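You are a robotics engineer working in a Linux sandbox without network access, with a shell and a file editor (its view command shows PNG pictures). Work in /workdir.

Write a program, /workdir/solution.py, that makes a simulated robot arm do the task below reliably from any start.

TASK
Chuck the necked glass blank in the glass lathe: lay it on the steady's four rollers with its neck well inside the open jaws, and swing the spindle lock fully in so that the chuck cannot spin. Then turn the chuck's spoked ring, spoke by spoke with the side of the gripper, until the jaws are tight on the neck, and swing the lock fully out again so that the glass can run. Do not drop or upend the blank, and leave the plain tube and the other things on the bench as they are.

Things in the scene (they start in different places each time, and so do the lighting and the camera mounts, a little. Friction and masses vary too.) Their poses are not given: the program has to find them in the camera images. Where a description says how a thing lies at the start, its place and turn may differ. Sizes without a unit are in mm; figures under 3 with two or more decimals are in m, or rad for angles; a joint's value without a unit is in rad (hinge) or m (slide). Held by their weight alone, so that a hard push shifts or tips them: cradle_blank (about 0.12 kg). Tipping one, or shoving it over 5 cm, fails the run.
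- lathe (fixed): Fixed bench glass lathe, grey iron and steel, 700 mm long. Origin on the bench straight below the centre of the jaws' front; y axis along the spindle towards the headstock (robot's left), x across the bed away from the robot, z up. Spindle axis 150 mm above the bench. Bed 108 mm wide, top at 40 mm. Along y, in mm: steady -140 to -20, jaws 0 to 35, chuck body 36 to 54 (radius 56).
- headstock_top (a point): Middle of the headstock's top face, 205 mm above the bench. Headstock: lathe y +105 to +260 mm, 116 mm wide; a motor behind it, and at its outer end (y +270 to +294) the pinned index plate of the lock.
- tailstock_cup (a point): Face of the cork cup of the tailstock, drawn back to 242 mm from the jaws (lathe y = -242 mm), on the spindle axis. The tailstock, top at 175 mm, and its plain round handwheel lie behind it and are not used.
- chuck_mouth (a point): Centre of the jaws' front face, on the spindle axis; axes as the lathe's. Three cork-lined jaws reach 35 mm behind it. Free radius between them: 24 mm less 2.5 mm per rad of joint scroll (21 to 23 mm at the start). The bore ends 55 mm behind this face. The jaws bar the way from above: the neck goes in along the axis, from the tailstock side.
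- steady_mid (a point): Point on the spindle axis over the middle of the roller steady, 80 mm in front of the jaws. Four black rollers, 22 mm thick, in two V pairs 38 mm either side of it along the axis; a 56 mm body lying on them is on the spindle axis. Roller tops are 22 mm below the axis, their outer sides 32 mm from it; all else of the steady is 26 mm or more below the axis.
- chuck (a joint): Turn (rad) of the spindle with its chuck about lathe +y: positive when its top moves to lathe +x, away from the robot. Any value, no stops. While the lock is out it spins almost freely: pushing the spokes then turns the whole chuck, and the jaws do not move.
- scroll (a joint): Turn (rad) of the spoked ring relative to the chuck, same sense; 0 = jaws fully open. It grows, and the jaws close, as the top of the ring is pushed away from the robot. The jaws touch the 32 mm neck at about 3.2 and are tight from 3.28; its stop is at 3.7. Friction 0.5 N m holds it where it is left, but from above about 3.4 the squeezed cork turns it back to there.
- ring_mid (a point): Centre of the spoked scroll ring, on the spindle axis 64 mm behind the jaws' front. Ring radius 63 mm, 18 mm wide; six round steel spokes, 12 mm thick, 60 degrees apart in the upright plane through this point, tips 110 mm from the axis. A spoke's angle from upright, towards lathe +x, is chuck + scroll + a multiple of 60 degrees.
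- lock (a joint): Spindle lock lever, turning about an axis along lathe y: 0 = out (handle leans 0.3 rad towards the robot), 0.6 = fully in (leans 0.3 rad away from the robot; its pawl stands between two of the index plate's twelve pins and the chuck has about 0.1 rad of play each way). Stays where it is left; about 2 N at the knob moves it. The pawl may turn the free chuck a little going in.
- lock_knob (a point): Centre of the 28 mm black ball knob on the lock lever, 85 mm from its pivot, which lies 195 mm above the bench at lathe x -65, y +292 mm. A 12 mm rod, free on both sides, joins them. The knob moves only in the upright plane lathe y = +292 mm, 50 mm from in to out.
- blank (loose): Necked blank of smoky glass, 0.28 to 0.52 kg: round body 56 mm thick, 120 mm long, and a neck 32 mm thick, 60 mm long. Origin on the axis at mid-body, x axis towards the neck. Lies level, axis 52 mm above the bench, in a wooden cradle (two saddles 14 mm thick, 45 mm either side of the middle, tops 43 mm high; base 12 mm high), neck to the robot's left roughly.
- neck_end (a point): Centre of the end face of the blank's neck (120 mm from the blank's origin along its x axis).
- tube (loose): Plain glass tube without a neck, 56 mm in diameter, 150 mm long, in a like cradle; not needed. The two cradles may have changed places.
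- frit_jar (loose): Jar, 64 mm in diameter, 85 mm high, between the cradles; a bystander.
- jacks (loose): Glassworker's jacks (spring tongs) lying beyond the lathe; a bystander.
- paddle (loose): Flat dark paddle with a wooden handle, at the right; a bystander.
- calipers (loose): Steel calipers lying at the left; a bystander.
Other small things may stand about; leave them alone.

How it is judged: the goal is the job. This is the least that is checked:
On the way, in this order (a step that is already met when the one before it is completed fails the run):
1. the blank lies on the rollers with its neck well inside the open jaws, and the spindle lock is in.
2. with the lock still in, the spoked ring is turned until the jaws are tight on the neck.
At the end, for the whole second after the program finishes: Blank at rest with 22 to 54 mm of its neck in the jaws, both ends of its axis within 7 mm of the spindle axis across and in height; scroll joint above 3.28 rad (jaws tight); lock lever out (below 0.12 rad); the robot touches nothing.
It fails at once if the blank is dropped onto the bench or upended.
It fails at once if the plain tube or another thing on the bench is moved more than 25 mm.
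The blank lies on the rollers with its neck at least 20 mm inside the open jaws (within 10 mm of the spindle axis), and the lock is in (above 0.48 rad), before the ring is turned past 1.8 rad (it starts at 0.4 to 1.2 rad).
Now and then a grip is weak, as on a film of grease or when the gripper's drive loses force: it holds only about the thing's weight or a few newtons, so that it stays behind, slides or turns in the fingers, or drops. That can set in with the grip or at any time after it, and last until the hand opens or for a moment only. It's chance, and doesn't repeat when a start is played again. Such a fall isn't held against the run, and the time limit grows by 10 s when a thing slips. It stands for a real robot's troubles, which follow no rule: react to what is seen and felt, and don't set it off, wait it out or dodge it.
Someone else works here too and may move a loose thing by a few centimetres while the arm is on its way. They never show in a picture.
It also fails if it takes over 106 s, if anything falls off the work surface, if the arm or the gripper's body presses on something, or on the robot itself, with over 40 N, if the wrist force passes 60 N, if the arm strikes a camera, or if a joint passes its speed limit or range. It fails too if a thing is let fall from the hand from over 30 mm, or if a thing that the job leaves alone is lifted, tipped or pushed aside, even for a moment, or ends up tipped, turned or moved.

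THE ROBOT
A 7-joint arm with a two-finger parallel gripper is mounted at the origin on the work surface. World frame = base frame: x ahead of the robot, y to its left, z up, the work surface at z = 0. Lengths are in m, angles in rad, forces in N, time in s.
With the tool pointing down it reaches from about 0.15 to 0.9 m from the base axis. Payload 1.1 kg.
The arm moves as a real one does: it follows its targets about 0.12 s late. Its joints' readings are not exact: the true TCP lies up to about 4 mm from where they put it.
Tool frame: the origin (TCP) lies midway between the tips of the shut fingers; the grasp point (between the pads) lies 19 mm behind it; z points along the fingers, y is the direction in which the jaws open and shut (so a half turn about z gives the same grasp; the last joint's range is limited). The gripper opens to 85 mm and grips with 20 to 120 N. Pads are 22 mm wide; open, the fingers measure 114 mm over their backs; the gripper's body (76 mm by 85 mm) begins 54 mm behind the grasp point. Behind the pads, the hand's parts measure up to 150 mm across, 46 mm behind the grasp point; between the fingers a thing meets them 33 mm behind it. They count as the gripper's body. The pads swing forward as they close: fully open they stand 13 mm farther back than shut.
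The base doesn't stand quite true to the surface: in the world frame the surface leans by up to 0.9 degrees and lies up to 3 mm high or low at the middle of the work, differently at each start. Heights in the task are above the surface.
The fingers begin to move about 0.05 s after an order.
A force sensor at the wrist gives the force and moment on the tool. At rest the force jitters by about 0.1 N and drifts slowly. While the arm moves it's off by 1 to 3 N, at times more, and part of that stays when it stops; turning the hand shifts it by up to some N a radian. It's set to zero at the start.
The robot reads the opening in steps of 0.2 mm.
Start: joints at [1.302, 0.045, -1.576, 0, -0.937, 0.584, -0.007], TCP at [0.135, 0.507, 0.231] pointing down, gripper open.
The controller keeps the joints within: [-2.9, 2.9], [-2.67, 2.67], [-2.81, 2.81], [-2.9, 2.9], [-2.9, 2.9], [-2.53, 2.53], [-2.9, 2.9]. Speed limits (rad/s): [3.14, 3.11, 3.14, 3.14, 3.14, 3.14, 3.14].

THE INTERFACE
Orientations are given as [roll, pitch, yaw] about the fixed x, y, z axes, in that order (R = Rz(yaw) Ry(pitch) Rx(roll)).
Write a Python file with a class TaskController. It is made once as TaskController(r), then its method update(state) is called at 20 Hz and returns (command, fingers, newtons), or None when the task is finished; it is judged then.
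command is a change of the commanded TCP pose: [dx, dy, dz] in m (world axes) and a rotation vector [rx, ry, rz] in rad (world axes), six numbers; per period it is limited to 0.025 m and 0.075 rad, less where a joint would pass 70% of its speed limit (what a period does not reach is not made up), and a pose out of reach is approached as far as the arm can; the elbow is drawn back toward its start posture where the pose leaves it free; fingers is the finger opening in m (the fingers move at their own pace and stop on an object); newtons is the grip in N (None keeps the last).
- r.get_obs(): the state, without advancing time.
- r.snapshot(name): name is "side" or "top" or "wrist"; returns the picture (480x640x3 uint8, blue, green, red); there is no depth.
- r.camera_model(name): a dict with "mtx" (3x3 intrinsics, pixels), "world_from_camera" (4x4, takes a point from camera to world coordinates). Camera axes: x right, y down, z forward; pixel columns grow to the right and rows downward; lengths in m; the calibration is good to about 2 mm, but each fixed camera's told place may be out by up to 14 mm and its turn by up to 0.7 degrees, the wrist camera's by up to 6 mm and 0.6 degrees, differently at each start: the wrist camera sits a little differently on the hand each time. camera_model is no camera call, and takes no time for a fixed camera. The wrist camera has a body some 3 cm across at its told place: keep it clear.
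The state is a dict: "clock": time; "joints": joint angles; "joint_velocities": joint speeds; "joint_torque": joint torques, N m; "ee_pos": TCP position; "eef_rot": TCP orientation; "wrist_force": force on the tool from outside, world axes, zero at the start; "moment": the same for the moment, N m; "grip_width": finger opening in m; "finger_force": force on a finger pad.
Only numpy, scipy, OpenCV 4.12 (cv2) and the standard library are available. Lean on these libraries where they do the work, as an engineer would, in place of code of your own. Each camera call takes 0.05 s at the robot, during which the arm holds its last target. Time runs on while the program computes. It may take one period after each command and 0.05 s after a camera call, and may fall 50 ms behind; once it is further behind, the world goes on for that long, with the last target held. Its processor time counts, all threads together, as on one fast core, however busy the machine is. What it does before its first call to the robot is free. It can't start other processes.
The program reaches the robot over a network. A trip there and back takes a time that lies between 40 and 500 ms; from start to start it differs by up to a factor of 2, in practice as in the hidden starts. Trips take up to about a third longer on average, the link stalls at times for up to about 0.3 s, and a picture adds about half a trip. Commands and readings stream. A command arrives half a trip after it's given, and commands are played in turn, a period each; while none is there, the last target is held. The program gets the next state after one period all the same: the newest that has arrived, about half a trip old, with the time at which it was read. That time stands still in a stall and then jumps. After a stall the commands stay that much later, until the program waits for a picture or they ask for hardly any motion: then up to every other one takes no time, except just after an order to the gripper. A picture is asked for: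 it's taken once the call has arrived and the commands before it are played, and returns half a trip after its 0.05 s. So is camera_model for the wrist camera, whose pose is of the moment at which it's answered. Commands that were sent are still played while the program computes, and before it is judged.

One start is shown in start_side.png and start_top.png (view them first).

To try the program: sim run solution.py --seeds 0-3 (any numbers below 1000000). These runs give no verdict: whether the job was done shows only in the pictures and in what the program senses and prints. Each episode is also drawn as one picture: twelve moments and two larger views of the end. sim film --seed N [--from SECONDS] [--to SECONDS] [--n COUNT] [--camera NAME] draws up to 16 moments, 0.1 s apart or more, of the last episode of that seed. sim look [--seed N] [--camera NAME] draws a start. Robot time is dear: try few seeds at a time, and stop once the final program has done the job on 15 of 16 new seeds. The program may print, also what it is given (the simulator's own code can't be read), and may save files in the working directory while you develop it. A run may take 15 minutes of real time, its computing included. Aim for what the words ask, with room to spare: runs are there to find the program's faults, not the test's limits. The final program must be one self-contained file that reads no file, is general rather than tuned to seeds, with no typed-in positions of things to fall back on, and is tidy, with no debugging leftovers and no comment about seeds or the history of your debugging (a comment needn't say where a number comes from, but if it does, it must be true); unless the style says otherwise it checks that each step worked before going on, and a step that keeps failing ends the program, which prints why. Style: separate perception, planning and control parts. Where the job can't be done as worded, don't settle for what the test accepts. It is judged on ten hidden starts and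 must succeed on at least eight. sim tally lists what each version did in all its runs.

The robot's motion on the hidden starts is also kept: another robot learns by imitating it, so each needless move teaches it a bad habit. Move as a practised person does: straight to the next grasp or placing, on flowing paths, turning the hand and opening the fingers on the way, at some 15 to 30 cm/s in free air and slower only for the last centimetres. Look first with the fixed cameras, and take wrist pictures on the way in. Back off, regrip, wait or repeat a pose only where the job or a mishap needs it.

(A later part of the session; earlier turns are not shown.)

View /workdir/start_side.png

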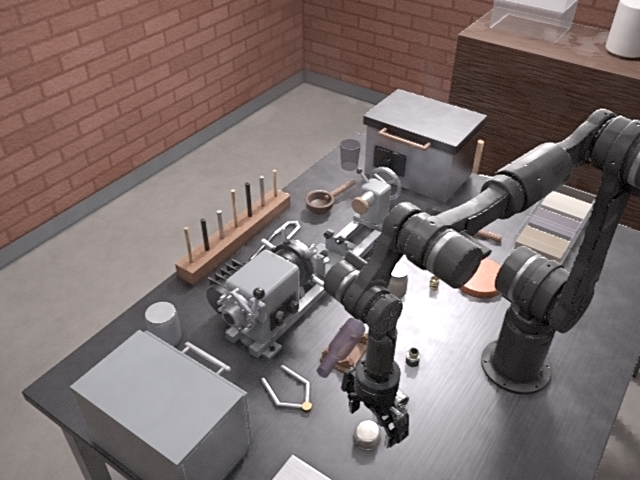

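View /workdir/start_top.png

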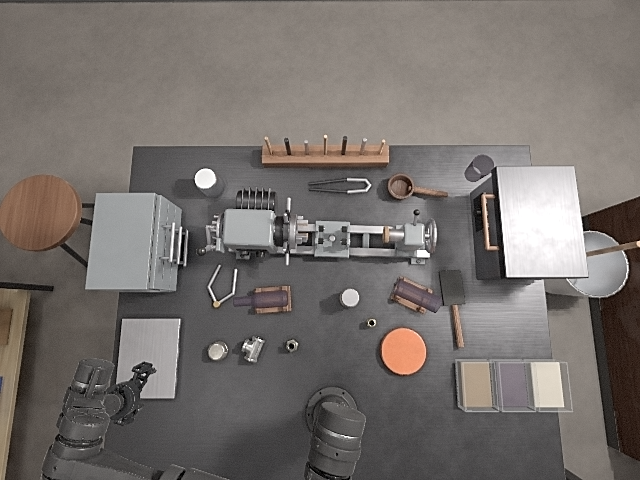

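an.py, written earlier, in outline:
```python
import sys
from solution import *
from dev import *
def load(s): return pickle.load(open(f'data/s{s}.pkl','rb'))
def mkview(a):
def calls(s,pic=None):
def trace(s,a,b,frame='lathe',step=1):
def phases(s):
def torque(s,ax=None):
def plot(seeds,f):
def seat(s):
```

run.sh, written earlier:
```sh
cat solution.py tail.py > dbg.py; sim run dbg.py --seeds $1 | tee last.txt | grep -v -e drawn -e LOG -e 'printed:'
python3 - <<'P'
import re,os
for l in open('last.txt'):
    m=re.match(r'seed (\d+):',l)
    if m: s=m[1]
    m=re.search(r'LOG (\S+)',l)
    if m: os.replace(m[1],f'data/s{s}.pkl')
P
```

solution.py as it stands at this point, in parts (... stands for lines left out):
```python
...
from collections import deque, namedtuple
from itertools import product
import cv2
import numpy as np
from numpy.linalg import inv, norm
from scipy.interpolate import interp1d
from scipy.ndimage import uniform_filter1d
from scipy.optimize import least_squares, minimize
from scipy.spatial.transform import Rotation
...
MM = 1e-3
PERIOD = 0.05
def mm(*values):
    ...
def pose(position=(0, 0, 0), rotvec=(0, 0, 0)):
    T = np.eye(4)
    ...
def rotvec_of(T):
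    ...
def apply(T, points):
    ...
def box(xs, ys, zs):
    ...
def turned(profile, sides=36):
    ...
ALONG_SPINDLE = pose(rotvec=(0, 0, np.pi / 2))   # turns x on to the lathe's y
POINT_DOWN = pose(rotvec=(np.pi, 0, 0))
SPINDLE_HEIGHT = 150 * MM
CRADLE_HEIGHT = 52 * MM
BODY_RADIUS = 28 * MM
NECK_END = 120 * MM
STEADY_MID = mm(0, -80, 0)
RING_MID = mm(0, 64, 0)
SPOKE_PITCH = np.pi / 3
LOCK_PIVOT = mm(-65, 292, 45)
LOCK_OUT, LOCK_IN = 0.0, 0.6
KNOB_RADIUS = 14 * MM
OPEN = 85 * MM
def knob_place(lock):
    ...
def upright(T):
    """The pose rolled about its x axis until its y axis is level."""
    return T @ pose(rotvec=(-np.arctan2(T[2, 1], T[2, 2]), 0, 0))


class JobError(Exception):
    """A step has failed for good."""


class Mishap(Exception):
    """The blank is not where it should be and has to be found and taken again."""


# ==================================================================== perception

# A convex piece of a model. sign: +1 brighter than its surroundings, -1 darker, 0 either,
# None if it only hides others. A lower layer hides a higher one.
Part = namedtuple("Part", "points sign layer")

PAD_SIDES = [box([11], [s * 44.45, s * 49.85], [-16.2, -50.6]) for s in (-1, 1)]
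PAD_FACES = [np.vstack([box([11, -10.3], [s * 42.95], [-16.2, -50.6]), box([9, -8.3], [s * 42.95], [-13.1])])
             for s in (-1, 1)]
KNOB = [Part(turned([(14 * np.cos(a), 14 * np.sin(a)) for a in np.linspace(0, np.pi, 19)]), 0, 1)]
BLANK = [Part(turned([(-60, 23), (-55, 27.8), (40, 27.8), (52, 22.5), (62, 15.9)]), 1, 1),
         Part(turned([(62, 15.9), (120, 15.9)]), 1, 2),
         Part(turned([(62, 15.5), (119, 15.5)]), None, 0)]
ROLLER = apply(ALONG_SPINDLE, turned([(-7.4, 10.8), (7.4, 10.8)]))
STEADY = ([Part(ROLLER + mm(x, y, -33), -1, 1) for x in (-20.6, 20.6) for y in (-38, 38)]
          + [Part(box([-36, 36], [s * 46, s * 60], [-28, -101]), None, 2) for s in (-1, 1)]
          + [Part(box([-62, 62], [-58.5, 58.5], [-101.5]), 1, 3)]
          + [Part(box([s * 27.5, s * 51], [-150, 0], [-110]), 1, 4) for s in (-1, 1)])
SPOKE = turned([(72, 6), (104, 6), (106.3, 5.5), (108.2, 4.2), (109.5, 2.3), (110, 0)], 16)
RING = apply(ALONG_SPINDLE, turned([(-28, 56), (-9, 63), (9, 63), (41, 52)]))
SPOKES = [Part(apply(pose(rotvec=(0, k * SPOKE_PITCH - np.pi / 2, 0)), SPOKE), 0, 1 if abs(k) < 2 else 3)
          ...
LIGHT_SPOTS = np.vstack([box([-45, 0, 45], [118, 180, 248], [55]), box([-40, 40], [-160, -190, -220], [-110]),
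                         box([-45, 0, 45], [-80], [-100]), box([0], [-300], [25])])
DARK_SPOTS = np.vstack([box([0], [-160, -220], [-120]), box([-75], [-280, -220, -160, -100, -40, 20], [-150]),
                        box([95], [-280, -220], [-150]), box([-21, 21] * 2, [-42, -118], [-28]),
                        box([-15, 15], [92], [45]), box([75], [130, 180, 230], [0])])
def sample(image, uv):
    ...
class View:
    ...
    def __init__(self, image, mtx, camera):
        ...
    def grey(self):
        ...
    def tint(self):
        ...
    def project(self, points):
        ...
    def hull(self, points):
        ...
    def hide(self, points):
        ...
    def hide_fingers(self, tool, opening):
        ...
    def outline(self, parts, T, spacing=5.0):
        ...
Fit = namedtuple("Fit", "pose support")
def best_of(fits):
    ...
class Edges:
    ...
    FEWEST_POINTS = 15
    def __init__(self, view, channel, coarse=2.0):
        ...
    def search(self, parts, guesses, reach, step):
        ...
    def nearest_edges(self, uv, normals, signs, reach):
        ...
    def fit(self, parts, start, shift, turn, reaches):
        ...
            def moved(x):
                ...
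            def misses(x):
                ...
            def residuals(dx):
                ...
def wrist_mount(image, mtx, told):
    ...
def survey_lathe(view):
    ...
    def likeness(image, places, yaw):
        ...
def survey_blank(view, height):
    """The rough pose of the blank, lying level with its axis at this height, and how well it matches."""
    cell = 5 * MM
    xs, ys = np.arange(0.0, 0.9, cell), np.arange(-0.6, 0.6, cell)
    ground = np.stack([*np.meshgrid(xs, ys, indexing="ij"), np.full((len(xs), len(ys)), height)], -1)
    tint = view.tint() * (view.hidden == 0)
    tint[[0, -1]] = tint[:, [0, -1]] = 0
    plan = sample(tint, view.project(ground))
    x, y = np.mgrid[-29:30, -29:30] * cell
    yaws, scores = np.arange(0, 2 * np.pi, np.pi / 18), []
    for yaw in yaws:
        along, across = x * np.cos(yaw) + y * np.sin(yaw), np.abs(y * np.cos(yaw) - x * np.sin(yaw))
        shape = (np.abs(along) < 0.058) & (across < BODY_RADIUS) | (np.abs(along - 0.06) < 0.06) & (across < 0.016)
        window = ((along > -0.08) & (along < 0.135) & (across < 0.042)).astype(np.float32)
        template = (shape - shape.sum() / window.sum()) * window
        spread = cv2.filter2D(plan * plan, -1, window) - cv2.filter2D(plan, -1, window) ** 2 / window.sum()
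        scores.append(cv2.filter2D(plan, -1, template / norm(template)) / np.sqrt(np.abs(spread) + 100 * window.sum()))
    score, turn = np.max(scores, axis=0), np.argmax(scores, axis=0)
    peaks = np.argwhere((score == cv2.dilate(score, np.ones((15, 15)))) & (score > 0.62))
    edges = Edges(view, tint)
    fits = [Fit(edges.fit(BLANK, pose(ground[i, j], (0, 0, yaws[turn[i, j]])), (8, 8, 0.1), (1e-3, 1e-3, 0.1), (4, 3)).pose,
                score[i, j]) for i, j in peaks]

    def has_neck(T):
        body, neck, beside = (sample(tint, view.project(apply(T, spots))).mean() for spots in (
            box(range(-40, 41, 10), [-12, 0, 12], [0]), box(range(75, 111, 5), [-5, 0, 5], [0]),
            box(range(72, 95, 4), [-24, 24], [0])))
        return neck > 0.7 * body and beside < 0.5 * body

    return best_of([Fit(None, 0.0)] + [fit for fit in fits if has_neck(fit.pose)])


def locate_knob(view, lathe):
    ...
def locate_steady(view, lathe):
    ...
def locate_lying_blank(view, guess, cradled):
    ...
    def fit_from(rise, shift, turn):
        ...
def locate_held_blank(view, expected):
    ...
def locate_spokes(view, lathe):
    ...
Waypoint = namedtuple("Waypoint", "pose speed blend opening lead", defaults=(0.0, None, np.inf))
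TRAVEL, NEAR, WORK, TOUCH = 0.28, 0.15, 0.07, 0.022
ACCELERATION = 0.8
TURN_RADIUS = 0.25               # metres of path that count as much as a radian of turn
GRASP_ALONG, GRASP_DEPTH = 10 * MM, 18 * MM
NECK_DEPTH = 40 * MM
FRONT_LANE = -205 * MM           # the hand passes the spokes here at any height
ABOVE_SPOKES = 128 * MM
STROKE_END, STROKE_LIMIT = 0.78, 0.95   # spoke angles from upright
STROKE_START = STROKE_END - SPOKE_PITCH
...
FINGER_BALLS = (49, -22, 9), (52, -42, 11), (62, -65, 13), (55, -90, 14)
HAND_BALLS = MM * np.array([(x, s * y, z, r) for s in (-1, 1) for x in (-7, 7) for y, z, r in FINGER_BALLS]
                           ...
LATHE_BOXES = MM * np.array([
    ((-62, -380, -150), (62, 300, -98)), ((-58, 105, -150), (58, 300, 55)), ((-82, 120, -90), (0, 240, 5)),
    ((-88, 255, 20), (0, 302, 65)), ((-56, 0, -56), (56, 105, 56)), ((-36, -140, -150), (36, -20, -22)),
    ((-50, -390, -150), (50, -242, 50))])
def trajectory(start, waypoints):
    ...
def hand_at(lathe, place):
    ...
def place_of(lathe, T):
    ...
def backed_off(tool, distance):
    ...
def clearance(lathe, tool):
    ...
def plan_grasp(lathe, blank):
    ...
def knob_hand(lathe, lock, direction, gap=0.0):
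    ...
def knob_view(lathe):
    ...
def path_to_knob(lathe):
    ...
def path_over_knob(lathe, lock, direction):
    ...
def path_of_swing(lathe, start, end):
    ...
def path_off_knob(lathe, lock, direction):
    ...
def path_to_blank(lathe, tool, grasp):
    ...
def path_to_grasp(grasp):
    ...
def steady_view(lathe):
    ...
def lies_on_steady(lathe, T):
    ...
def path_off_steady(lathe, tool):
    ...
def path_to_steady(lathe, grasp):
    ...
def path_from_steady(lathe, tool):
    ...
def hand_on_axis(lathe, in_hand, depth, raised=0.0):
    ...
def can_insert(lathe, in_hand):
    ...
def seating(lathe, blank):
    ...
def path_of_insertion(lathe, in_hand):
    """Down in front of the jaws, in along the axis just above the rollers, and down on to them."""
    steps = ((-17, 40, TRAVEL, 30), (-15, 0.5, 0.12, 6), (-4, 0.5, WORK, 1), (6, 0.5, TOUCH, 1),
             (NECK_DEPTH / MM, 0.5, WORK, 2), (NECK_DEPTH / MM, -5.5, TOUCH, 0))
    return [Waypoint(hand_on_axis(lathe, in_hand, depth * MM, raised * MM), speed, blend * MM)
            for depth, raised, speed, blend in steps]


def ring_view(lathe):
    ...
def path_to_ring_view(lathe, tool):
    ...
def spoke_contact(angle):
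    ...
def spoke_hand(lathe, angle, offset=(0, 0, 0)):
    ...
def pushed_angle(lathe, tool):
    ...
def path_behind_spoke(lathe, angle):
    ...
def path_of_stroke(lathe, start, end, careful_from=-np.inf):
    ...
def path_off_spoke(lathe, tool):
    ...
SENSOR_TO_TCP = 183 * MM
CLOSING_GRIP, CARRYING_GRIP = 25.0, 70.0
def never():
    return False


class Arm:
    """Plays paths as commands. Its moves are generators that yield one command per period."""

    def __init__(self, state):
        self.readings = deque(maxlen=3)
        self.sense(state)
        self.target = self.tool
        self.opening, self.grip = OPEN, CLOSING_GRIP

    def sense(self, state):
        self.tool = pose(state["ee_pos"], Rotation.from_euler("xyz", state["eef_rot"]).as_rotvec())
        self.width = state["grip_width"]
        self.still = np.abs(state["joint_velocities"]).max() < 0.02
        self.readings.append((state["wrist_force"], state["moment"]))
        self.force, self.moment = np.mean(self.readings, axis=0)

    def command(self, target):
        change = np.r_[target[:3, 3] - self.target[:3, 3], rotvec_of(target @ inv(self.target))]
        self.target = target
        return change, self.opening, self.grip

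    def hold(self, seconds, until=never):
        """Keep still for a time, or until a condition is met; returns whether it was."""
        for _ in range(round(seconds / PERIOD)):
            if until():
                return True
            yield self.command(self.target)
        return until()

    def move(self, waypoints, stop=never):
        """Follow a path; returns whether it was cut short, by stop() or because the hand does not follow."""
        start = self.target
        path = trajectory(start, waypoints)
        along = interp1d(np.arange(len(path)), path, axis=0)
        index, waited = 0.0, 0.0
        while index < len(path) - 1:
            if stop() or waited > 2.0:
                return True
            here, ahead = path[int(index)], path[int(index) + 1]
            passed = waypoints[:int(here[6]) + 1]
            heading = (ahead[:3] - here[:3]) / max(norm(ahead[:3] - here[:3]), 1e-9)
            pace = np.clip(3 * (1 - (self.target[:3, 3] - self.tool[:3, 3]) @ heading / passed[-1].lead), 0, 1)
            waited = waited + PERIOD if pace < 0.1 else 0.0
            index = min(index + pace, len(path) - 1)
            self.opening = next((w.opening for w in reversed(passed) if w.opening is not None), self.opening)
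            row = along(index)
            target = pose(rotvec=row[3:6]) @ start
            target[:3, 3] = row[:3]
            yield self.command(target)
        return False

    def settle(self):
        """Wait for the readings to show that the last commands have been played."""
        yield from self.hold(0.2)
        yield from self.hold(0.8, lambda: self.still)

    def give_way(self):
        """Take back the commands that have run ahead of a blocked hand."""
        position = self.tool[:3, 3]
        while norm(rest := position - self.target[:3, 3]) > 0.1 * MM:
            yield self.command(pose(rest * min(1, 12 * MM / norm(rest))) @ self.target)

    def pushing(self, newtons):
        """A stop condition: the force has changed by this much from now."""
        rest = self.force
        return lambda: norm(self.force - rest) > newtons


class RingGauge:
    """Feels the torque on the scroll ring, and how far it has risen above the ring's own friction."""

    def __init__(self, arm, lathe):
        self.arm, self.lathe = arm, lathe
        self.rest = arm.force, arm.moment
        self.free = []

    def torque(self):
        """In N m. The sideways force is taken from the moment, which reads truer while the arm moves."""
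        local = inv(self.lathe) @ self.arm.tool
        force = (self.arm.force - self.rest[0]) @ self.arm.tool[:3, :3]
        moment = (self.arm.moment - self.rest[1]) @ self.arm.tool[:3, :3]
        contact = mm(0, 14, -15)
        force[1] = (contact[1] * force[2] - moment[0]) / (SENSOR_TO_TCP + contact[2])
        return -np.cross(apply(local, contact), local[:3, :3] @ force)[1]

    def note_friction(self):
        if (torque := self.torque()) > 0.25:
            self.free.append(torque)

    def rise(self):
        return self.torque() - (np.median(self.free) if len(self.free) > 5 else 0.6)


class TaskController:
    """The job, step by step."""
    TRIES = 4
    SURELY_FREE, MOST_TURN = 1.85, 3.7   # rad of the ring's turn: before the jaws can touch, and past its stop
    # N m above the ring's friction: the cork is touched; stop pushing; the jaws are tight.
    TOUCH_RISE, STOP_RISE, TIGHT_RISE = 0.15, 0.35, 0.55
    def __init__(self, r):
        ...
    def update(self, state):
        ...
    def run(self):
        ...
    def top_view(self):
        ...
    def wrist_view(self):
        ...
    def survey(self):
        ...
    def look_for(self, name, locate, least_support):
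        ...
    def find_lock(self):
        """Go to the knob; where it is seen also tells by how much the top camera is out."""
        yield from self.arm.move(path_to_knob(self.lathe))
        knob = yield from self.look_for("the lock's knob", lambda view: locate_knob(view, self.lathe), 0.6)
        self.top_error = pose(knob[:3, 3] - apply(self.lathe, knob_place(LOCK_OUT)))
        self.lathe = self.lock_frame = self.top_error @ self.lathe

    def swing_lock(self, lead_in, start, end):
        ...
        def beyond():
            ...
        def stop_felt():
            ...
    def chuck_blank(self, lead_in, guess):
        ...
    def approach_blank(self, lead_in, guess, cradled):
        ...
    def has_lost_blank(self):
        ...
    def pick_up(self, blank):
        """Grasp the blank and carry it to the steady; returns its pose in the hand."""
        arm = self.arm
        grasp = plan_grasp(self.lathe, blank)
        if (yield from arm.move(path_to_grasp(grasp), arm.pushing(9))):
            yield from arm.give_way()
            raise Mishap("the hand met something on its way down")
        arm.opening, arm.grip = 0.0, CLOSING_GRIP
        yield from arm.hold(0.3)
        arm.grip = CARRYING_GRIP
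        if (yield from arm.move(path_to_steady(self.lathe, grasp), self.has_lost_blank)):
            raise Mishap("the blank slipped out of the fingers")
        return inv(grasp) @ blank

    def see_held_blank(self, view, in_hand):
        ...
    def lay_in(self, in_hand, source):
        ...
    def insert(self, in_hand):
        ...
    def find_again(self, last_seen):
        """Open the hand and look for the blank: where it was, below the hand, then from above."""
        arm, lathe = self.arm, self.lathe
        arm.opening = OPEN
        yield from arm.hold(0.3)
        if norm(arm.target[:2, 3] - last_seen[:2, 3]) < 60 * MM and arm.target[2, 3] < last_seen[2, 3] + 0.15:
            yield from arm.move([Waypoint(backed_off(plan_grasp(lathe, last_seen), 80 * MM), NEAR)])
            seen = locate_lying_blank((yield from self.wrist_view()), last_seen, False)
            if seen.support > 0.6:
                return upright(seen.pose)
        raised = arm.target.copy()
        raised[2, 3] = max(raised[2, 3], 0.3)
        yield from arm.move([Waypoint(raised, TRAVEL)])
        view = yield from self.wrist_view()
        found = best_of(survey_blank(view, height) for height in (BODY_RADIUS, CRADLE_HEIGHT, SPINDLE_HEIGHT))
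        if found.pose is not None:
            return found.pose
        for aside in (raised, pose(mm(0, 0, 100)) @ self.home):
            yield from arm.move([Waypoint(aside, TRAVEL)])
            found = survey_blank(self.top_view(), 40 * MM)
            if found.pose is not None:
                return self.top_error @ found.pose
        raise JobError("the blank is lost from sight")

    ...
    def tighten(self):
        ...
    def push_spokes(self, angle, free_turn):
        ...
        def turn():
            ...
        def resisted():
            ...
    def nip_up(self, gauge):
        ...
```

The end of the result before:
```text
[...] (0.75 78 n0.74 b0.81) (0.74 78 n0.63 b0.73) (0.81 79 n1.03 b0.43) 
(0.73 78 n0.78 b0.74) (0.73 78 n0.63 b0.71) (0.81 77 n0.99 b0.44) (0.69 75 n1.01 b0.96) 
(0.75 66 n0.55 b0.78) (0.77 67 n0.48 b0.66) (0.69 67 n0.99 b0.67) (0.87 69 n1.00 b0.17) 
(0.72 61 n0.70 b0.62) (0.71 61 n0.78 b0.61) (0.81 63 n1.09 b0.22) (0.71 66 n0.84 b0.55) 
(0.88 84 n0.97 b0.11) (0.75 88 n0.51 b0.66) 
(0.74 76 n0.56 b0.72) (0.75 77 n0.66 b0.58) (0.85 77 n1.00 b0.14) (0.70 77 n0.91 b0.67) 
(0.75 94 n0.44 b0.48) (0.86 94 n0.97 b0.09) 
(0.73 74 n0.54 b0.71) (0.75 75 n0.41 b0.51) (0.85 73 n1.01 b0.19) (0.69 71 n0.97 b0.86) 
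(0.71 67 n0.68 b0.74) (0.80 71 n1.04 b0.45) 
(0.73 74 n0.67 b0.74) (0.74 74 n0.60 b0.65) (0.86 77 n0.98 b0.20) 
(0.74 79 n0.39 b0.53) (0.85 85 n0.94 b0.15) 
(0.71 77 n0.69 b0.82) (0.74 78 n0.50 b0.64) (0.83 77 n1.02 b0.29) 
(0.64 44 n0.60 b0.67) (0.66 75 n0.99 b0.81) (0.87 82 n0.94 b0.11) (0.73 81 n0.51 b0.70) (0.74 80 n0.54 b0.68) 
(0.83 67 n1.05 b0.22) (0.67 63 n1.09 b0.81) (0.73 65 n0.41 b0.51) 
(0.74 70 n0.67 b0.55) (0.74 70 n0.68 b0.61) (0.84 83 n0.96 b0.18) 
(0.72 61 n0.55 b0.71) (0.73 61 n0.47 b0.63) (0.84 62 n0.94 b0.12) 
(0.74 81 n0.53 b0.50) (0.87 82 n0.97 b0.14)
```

```bash
cd /workdir; python3 - <<'E'
s=open('solution.py').read()
a='''    fits = [Fit(pose(ground[i, j], (0, 0, yaws[turn[i, j]])), score[i, j]) for i, j in peaks]
'''
b='''    edges = Edges(view, tint)
    fits = [Fit(edges.fit(BLANK, pose(ground[i, j], (0, 0, yaws[turn[i, j]])), (8, 8, 0.1), (1e-3, 1e-3, 0.1), (4, 3)).pose,
                score[i, j]) for i, j in peaks]
'''
s=s.replace(b,a).replace("neck > 0.7 * body and beside < 0.5 * body","neck - beside > 0.43 * body");open('solution.py','w').write(s)
E
sh run.sh 26-31; python3 -c "
from an import *
for s in range(26,32): brief(s)
plot(range(26,32),'b.png')"
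```

View /workdir/b.png

```text
seed 26: ran (30.8 s, 0.58 s of it while the program computed)
  peaks (forces smoothed over 0.04 s; joint_speed as a share of its limit): {'wrist_N': 25.36, 'joint_speed': 0.25}
    Done: the blank is chucked and the lock is out.
seed 27: ran (33.02 s, 0.57 s of it while the program computed)
  peaks (forces smoothed over 0.04 s; joint_speed as a share of its limit): {'wrist_N': 22.99, 'joint_speed': 0.24}
    Done: the blank is chucked and the lock is out.
seed 28: ran (28.27 s, 0.56 s of it while the program computed)
  peaks (forces smoothed over 0.04 s; joint_speed as a share of its limit): {'wrist_N': 22.63, 'joint_speed': 0.35}
    Done: the blank is chucked and the lock is out.
seed 29: ran (32.07 s, 0.58 s of it while the program computed)
  peaks (forces smoothed over 0.04 s; joint_speed as a share of its limit): {'wrist_N': 24.38, 'joint_speed': 0.28}
    Done: the blank is chucked and the lock is out.
seed 30: ran (30.46 s, 0.7 s of it while the program computed)
  peaks (forces smoothed over 0.04 s; joint_speed as a share of its limit): {'wrist_N': 24.16, 'joint_speed': 0.24}
    Done: the blank is chucked and the lock is out.
seed 31: ran (32.09 s, 0.57 s of it while the program computed)
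  peaks (forces smoothed over 0.04 s; joint_speed as a share of its limit): {'wrist_N': 12.46, 'joint_speed': 0.48}
    Done: the blank is chucked and the lock is out.
6 run
26 blank 0.85 knob 0.78 (14 0 -3) lying 0.93 (-6 -3 -2 p0) held 0.88 (-0 0 0 p0) stead 0.78 (-3 -1 0) held 0.70 (-0 0 0 p-0) spoke 0.87
    {'find_lock': 4, 'look_for': 1, 'swing_lock': 17, 'approach_blank': 15, 'pick_up': 26, 'lay_in': 4, 'insert': 9, 'tighten': 10, 'push_spokes': 13, 'run': 6}
   26 pred [ 1.2 40.4 -2.3] seen [   1.5   40.3   -1.9    1.1 -139.7   -2.6] 0.7 F [1.5 0.3 9.1] M [-0.02 -0.25  0.08] w -4.1 maxM 0.20
    torque end 0.97 max 0.97
27 blank 0.87 knob 0.93 (-16 1 -1) lying 0.88 (6 -6 -1 p0) held 0.87 (-3 -0 1 p-0) stead 0.78 (4 6 4) held 0.76 (0 0 0 p-0) spoke 0.69
    {'find_lock': 4, 'look_for': 3, 'swing_lock': 15, 'approach_blank': 10, 'pick_up': 25, 'lay_in': 4, 'insert': 5, 'tighten': 3, 'push_spokes': 13, 'run': 9}
   27 pred [-0.2 40.6 -2.7] seen [  -0.2   40.8   -2.3   -0.1 -139.2   -2.9] 0.76 F [-0.1  0.5 -1.1] M [ 0.04 -0.05 -0.01] w -3.7 maxM 0.25
    torque end 1.16 max 1.16
28 blank 0.83 knob 0.97 (4 -15 -1) lying 0.92 (5 -4 -1 p-0) held 0.81 (-1 -0 -0 p-1) stead 0.80 (-2 2 6) held 0.75 (-0 0 1 p-0) spoke 0.78
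    {'find_lock': 3, 'look_for': 1, 'swing_lock': 13, 'approach_blank': 10, 'pick_up': 25, 'lay_in': 4, 'insert': 6, 'tighten': 4, 'push_spokes': 13, 'run': 9}
   28 pred [ 0.4 40.6 -4.2] seen [   0.7   40.3   -3.3   -0.2 -139.7   -3.6] 0.75 F [-0.3 -0.2 -4. ] M [ 0.05 -0.01  0.  ] w -2.9 maxM 0.21
    torque end 1.11 max 1.11
29 blank 0.87 knob 0.85 (6 11 -4) lying 0.93 (-5 3 -2 p0) held 0.83 (-1 0 -1 p0) stead 0.80 (-9 -4 6) held 0.71 (0 0 1 p-0) spoke 0.83
    {'find_lock': 4, 'look_for': 2, 'swing_lock': 15, 'approach_blank': 10, 'pick_up': 26, 'lay_in': 6, 'insert': 7, 'tighten': 4, 'push_spokes': 13, 'nip_up': 15, 'run': 11}
   29 pred [ 0.2 40.7 -3. ] seen [   0.5   40.8   -2.1    0.  -139.2   -2.5] 0.71 F [1.3 0.3 0.3] M [-0.02 -0.26  0.01] w -4.4 maxM 0.20
    torque end 1.39 max 1.39
30 blank 0.86 knob 0.72 (19 14 -4) lying 0.90 (-4 7 0 p-0) held 0.88 (-0 0 0 p-0) stead 0.77 (-10 -4 6) held 0.70 (-0 0 0 p-1) spoke 0.83
    {'find_lock': 3, 'look_for': 2, 'swing_lock': 15, 'approach_blank': 9, 'pick_up': 27, 'lay_in': 4, 'insert': 6, 'tighten': 3, 'push_spokes': 16, 'run': 9}
   30 pred [-0.3 40.5 -2.8] seen [   0.    40.5   -1.3   -0.4 -139.5   -3.3] 0.7 F [-0.1  0.4  0.6] M [ 0.08 -0.01 -0.08] w -3.6 maxM 0.16
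    torque end 1.23 max 1.23
31 blank 0.85 knob 0.95 (-20 -2 -1) lying 0.94 (-6 -4 -3 p-0) held 0.86 (-1 1 1 p-0) stead 0.78 (2 2 4) held 0.76 (0 -0 -0 p-0) spoke 0.83
    {'find_lock': 3, 'look_for': 1, 'swing_lock': 13, 'approach_blank': 12, 'pick_up': 6, 'lay_in': 4, 'insert': 8, 'tighten': 4, 'push_spokes': 13, 'run': 8}
   31 pred [ 0.6 40.4 -2.7] seen [   0.5   40.4   -2.7    0.8 -139.6   -3.2] 0.76 F [ 0.1  0.1 -4.4] M [ 0.    0.01 -0.01] w -4.6 maxM 0.20
    torque end 1.15 max 1.15
```

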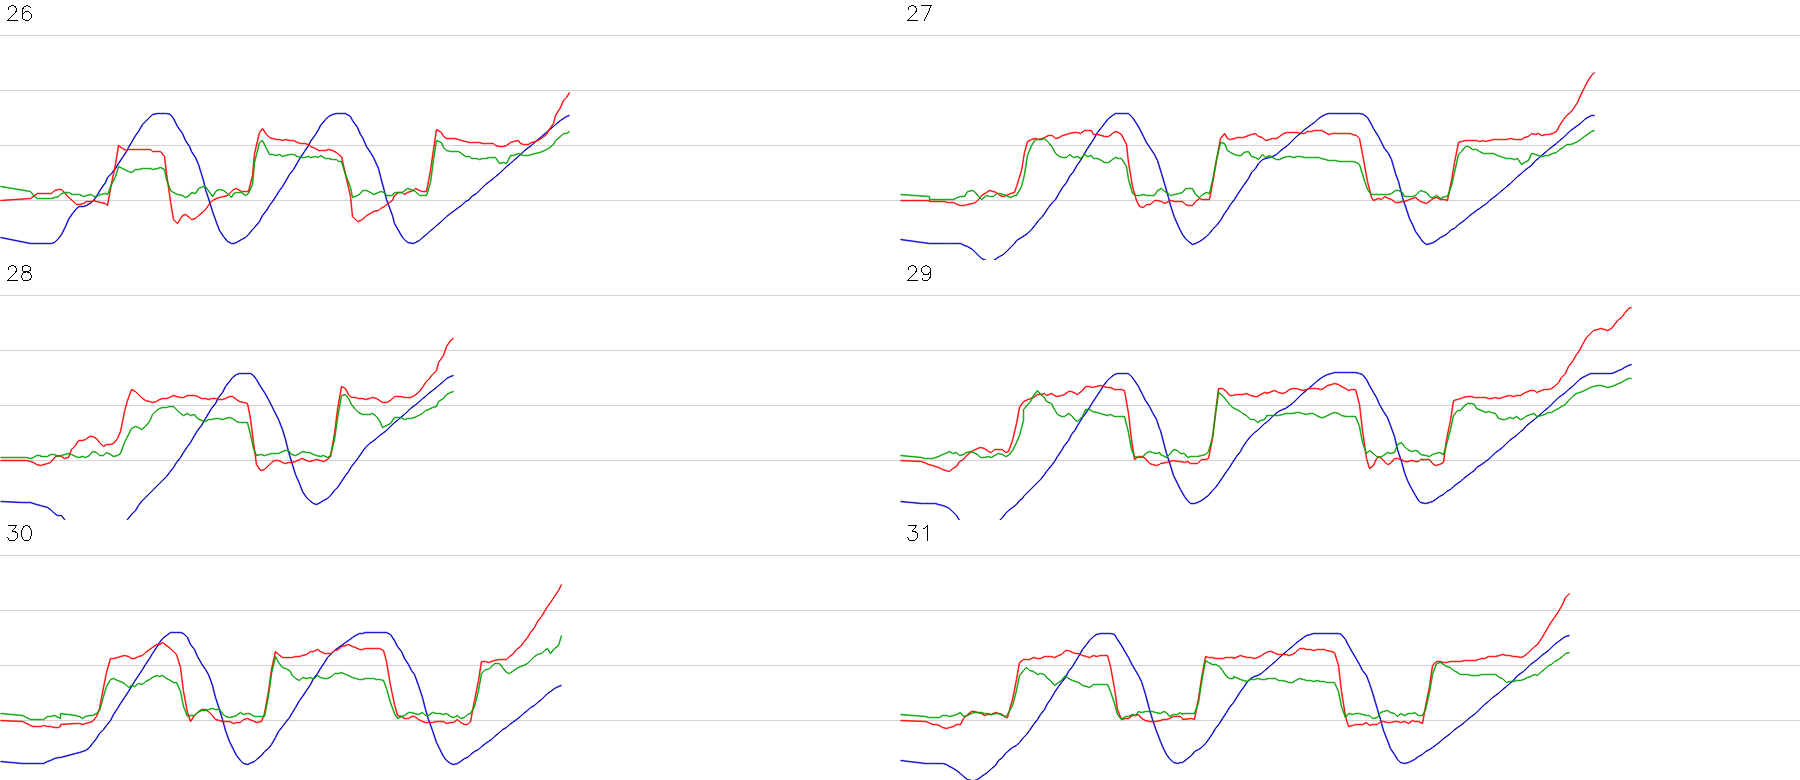

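```bash
cd /workdir; cat > t9.py <<'E'
from an import *
import solution as S
def steady(k):
    return S_[:6]+[Part(box([-62*k,62*k],[-58.5*k,58.5*k],[-101.5]),1,3)]+[Part(box([s*27.5*k,s*51*k],[-150,0],[-110]),1,4) for s in(-1,1)]
S_=list(S.STEADY);ims=[]
for s in [6,7,8,9,*range(26,32)]:
    L=load(s)
    for c in L['calls']:
        if c['name']=='locate_steady':
            o=[]
            for k in(1.008,1.016):
                S.STEADY=steady(k);f=S.locate_steady(mkview(c['args'][0]),c['args'][1]);o+=[v6(inv(c['out'][0]@pose(STEADY_MID))@f.pose@pose(STEADY_MID))[:3],round(f.support,2)]
            print(s,round(c['out'][1],2),*o)
        if c['name']=='locate_knob':
            v=mkview(c['args'][0]);T=c['out'][0];p=(v.project(T[:3,3])*2).astype(int);ims.append(draw(v,KNOB,T)[p[1]-150:p[1]+150,p[0]-150:p[0]+150])
tile(ims,5,'a.png')
phases(29);trace(29,9.5,10.6)
E
python3 t9.py
```

View /workdir/a.png

```text
6 0.81 [ 0.91  0.13 -2.14] 0.78 [ 1.65  0.26 -3.98] 0.83
7 0.78 [ 0.65  0.13 -2.48] 0.78 [ 1.22  0.23 -4.62] 0.86
8 0.75 [ 0.68  0.1  -2.17] 0.83 [ 1.32  0.25 -4.53] 0.81
9 0.75 [ 0.44 -0.09 -1.56] 0.77 [ 1.06  0.04 -4.27] 0.77
26 0.78 [ 0.65 -0.04 -2.02] 0.76 [ 1.15 -0.06 -3.37] 0.79
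27 0.78 [ 0.65  0.12 -2.61] 0.79 [ 1.33  0.22 -4.71] 0.81
28 0.8 [ 0.52  0.2  -2.52] 0.81 [ 1.08  0.3  -4.51] 0.86
29 0.8 [ 0.62  0.03 -1.98] 0.8 [ 1.25  0.12 -4.38] 0.84
30 0.77 [ 0.49 -0.11 -1.72] 0.8 [ 0.94 -0.22 -4.11] 0.75
31 0.78 [ 0.6   0.2  -2.98] 0.81 [ 1.59  0.38 -5.55] 0.85
0.0 find_lock:815 | 2.9 wrist_view:781 | 3.0 swing_lock:835 | 4.9 swing_lock:836 | 5.1 approach_blank:870 | 7.3 wrist_view:781 | 7.4 pick_up:887 | 8.8 pick_up:891 | 8.9 pick_up:893 | 11.5 wrist_view:781 | 11.6 insert:931 | 14.2 wrist_view:781 | 14.3 insert:942 | 14.6 tighten:976 | 16.2 wrist_view:781 | 16.3 push_spokes:1002 | 22.2 settle:701 | 22.4 settle:702 | 22.5 push_spokes:1002 | 26.0 settle:701 | 26.2 nip_up:1025 | 26.6 settle:701 | 26.7 settle:702 | 26.8 swing_lock:835 | 29.7 swing_lock:836 | 29.9 run:771 | 30.6 
9.51 [-169.4  185.1  -70.4] [-164.8  185.7 -122.1] F [-1.6 -0.8 14.7] M [-0.17  0.2  -0.05] 54.3 70 pick_up:893
9.56 [-171.6  185.1  -63.1] [-164.9  185.6 -121.8] F [ 0.4  0.5 -5. ] M [ 0.01 -0.05 -0.02] 54.1 74 pick_up:893
9.61 [-174.5  185.   -55.4] [-166.3  184.8 -120.3] F [ 1.6  0.2 -5.8] M [ 0.03 -0.05  0.  ] 54.1 74 pick_up:893
9.66 [-177.9  185.   -46.4] [-168.6  183.5 -116.5] F [-0.5 -2.3 -5.2] M [-0.05  0.08  0.01] 54.1 74 pick_up:893
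9.71 [-181.8  184.5  -36.3] [-169.3  183.1 -110. ] F [-1.  -0.8 -5.1] M [-0.05  0.08  0.02] 54.1 74 pick_up:893
9.76 [-185.8  183.1  -25.7] [-168.3  183.6 -101.8] F [-0.2  0.8 -4.3] M [-0.01  0.01 -0.  ] 54.1 74 pick_up:893
9.81 [-189.3  179.6  -15.4] [-167.1  184.3  -92.9] F [ 0.7  0.5 -3.8] M [ 0.02 -0.04 -0.01] 54.1 74 pick_up:893
9.86 [-192.2  173.6   -6.3] [-166.7  184.6  -84.1] F [-0.2  1.3 -2.6] M [-0.01 -0.06  0.01] 54.1 74 pick_up:893
9.90 [-194.   165.3    1. ] [-167.2  184.8  -77.1] F [ 0.4  1.5 -1.9] M [-0.   -0.05 -0.  ] 54.1 74 pick_up:893
9.96 [-194.8  155.2    6.1] [-169.2  184.8  -67.9] F [ 0.2  1.5 -4.1] M [-0.01 -0.03 -0.01] 54.1 74 pick_up:893
10.01 [-194.7  144.1    9.3] [-171.9  184.8  -60.2] F [ 0.4  0.8 -5. ] M [-0.01 -0.04 -0.  ] 54.1 74 pick_up:893
10.06 [-194.1  131.9   11.4] [-175.3  184.6  -52. ] F [ 1.2 -0.2 -3.2] M [ 0.   -0.02  0.  ] 54.1 74 pick_up:893
10.10 [-193.2  118.9   13.2] [-178.4  184.4  -44.6] F [ 0.4 -0.2 -4.6] M [ 0.03 -0.01 -0.01] 54.1 74 pick_up:893
10.16 [-192.3  105.1   15. ] [-182.9  183.5  -33.1] F [ 1.7  3.  -5.5] M [ 0.05  0.   -0.02] 54.1 74 pick_up:893
10.21 [-191.4   91.3   16.9] [-186.5  181.7  -22.8] F [ 1.6  2.4 -3.6] M [ 0.04 -0.    0.  ] 54.1 74 pick_up:893
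10.25 [-190.4   77.5   18.7] [-189.3  179.1  -14.5] F [ 1.1  2.  -4.4] M [ 0.13  0.05 -0.  ] 54.1 74 pick_up:893
10.30 [-189.5   63.7   20.5] [-191.8  173.9   -5.4] F [ 0.8  3.7 -3.7] M [ 0.09  0.1  -0.01] 54.1 74 pick_up:893
10.35 [-188.6   49.8   22.4] [-192.6  166.7    3. ] F [-1.7  1.  -2.8] M [0.09 0.1  0.02] 54.1 74 pick_up:893
10.40 [-187.6   36.    24.2] [-191.7  157.8    9.7] F [-0.4  0.9 -3. ] M [0.1  0.02 0.01] 54.1 74 pick_up:893
10.46 [-186.7   22.2   26. ] [-190.8  144.9   14.5] F [ 2.3  1.5 -4.5] M [0.06 0.02 0.01] 54.1 74 pick_up:893
10.50 [-185.8    8.3   27.9] [-190.4  134.5   16.6] F [-0.1 -0.4 -3.7] M [0.04 0.02 0.  ] 54.1 74 pick_up:893
10.55 [-184.8   -5.5   29.7] [-189.9  121.1   18.3] F [-1.2  0.7 -4.2] M [ 0.01  0.04 -0.  ] 54.1 74 pick_up:893
```

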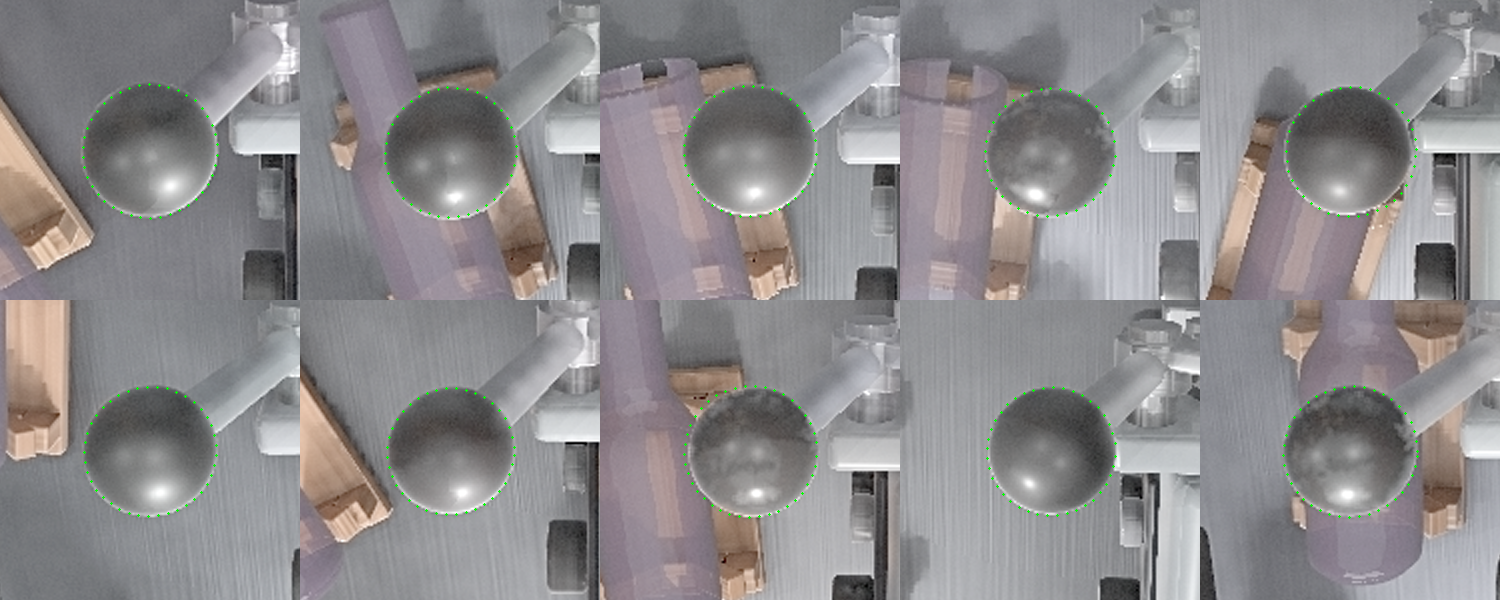

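```bash
cd /workdir; python3 - <<'E'
s=open('solution.py').read()
def rep(a,b):
    global s
    assert s.count(a)==1,(s.count(a),a); s=s.replace(a,b)
rep("[-62, 62], [-58.5, 58.5]","[-62.7, 62.7], [-59.1, 59.1]");rep("[s * 27.5, s * 51]","[s * 27.8, s * 51.6]")
rep('''(-15, 0.5, 0.12, 6), (-4, 0.5, WORK, 1), (6, 0.5, TOUCH, 1),
             (NECK_DEPTH / MM, 0.5, WORK, 2), (NECK_DEPTH / MM, -5.5, TOUCH, 0))''','''(-15, 2, 0.12, 6), (-4, 2, WORK, 1), (6, 2, TOUCH, 1),
             (NECK_DEPTH / MM, 2, WORK, 2), (NECK_DEPTH / MM, -3, TOUCH, 0))''')
rep("0.15, 0.35, 0.55","0.15, 0.45, 0.6")
rep("self.lathe), 0.6)","self.lathe), 0.55)")
rep('''        yield from arm.hold(0.3)
        arm.grip''','''        yield from arm.hold(0.2)
        arm.grip''')
open('solution.py','w').write(s)
E
sh run.sh 40-47; python3 -c "
from an import *
for s in range(40,48): brief(s)
plot(range(40,48),'b.png')"
```

View /workdir/b.png

```text
seed 40: ran (6.7 s, 0.37 s of it while the program computed)
  peaks (forces smoothed over 0.04 s; joint_speed as a share of its limit): {'wrist_N': 50.34, 'joint_speed': 0.21}
    Stopped: the lock lever does not come to its stop.
seed 41: ran (33.2 s, 0.58 s of it while the program computed)
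  peaks (forces smoothed over 0.04 s; joint_speed as a share of its limit): {'wrist_N': 19.89, 'joint_speed': 0.24}
    Done: the blank is chucked and the lock is out.
seed 42: ran (32.79 s, 0.58 s of it while the program computed)
  peaks (forces smoothed over 0.04 s; joint_speed as a share of its limit): {'wrist_N': 20.5, 'joint_speed': 0.23}
    Done: the blank is chucked and the lock is out.
seed 43: ran (33.14 s, 0.57 s of it while the program computed)
  peaks (forces smoothed over 0.04 s; joint_speed as a share of its limit): {'wrist_N': 20.75, 'joint_speed': 0.24}
    Done: the blank is chucked and the lock is out.
seed 44: ran (31.5 s, 0.53 s of it while the program computed)
  peaks (forces smoothed over 0.04 s; joint_speed as a share of its limit): {'wrist_N': 18.07, 'joint_speed': 0.38}
    Done: the blank is chucked and the lock is out.
seed 45: ran (32.63 s, 0.66 s of it while the program computed)
  peaks (forces smoothed over 0.04 s; joint_speed as a share of its limit): {'wrist_N': 18.54, 'joint_speed': 0.25}
    Done: the blank is chucked and the lock is out.
seed 46: ran (7.06 s, 0.49 s of it while the program computed)
  peaks (forces smoothed over 0.04 s; joint_speed as a share of its limit): {'wrist_N': 53.05, 'joint_speed': 0.25}
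    Stopped: the lock lever does not come to its stop.
seed 47: ran (30.79 s, 0.68 s of it while the program computed)
  peaks (forces smoothed over 0.04 s; joint_speed as a share of its limit): {'wrist_N': 18.64, 'joint_speed': 0.22}
    Done: the blank is chucked and the lock is out.
8 run
40 blank 0.87 knob 0.88 (22 17 -5)
    {'find_lock': 4, 'look_for': 2, 'swing_lock': 51}
   max() iterable argument is empty
41 blank 0.82 knob 1.00 (6 -4 -7) lying 0.88 (5 -7 10 p0) held 0.89 (0 0 -0 p1) stead 0.80 (2 -0 6) held 0.86 (-0 0 -0 p0) spoke 0.78
    {'find_lock': 4, 'look_for': 2, 'swing_lock': 15, 'approach_blank': 10, 'pick_up': 22, 'lay_in': 5, 'insert': 7, 'tighten': 8, 'push_spokes': 13, 'nip_up': 15, 'run': 9}
   41 pred [ 0.1 40.6  0.3] seen [   0.4   40.4   -0.8   -0.3 -139.6   -0. ] 0.86 F [-4.4  0.2  5.7] M [ 0.03  0.77 -0.04] w -3.7 maxM 0.20
    torque end 1.38 max 1.38
42 blank 0.85 knob 1.00 (-8 5 -1) lying 0.87 (6 -1 2 p-0) held 0.88 (-2 0 0 p-0) stead 0.72 (6 6 2) held 0.72 (-0 0 0 p-0) spoke 0.77
    {'find_lock': 4, 'look_for': 2, 'swing_lock': 16, 'approach_blank': 9, 'pick_up': 24, 'lay_in': 3, 'insert': 4, 'tighten': 3, 'push_spokes': 16, 'run': 12}
   42 pred [-0.2 40.5 -0.5] seen [  -0.1   40.4    0.    -0.3 -139.6   -0.8] 0.72 F [ 0.5 -0.  -2.4] M [ 0.01 -0.02 -0.01] w -2.8 maxM 0.18
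    torque end 1.34 max 1.34
43 blank 0.87 knob 0.97 (-1 -7 -4) lying 0.91 (-1 -4 1 p-0) held 0.85 (-2 0 1 p0) stead 0.82 (0 1 5) held 0.78 (-0 -0 0 p-0) spoke 0.78
    {'find_lock': 4, 'look_for': 2, 'swing_lock': 24, 'approach_blank': 13, 'pick_up': 27, 'lay_in': 5, 'insert': 5, 'tighten': 5, 'push_spokes': 19, 'run': 9}
   43 pred [ 0.  40.6 -0.1] seen [   0.    40.5    0.1    0.2 -139.5   -0.3] 0.78 F [-2.   0.3  4.3] M [0.12 0.38 0.01] w -4.3 maxM 0.21
    torque end 1.46 max 1.46
44 blank 0.86 knob 0.71 (-1 7 -5) lying 0.94 (-12 7 -3 p0) held 0.85 (-1 0 -0 p1) stead 0.69 (-11 -5 4) held 0.76 (-0 -0 0 p0) spoke 0.75
    {'find_lock': 3, 'look_for': 2, 'swing_lock': 18, 'approach_blank': 13, 'pick_up': 21, 'lay_in': 4, 'insert': 5, 'tighten': 3, 'push_spokes': 18, 'run': 7}
   44 pred [-0.4 40.8 -0.5] seen [  -0.2   40.7   -0.5   -0.4 -139.3   -0.4] 0.76 F [-1.4 -0.2 -1.3] M [-0.08  0.31 -0.06] w -3.2 maxM 0.18
    torque end 1.30 max 1.30
45 blank 0.80 knob 0.90 (-11 13 -0) lying 0.89 (6 -3 1 p0) held 0.82 (-0 -0 -0 p-0) stead 0.81 (-2 2 -1) held 0.76 (-0 0 -1 p-0) spoke 0.86
    {'find_lock': 5, 'look_for': 2, 'swing_lock': 17, 'approach_blank': 13, 'pick_up': 21, 'lay_in': 4, 'insert': 10, 'tighten': 10, 'push_spokes': 17, 'run': 7}
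   45 pred [ 0.9 40.1  1. ] seen [   0.3   39.8    0.2    1.1 -140.2   -0.7] 0.76 F [-1.6  0.   9.9] M [0.04 0.28 0.02] w -3.0 maxM 0.20
    torque end 1.41 max 1.41
46 blank 0.87 knob 0.78 (3 12 -4)
    {'find_lock': 4, 'look_for': 1, 'swing_lock': 54}
   max() iterable argument is empty
47 blank 0.87 knob 0.85 (-9 -11 -5) lying 0.93 (-4 -2 -3 p0) held 0.88 (-0 0 2 p-0) stead 0.83 (0 0 1) held 0.76 (-0 0 0 p-0) spoke 0.89
    {'find_lock': 3, 'look_for': 2, 'swing_lock': 19, 'approach_blank': 15, 'pick_up': 24, 'lay_in': 5, 'insert': 5, 'tighten': 4, 'push_spokes': 18, 'run': 6}
   47 pred [-0.4 40.5 -0.3] seen [  -0.3   40.5    0.2   -0.4 -139.5   -0.5] 0.76 F [ 0.4 -0.1 -3.9] M [0.01 0.   0.01] w -4.6 maxM 0.21
    torque end 1.53 max 1.53
Traceback (most recent call last):
  File "<string>", line 4, in <module>
    plot(range(40,48),'b.png')
    ~~~~^^^^^^^^^^^^^^^^^^^^^^
  File "/workdir/an.py", line 46, in plot
    o=torque(s);im=np.full((260,900,3),255,np.uint8)
  File "/workdir/an.py", line 38, in torque
    k=max(i for i,x in enumerate(S) if any(n.startswith('wrist_view') for n in x[3]))+1
      ~~~^^^^^^^^^^^^^^^^^^^^^^^^^^^^^^^^^^^^^^^^^^^^^^^^^^^^^^^^^^^^^^^^^^^^^^^^^^^^
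ValueError: max() iterable argument is empty
```

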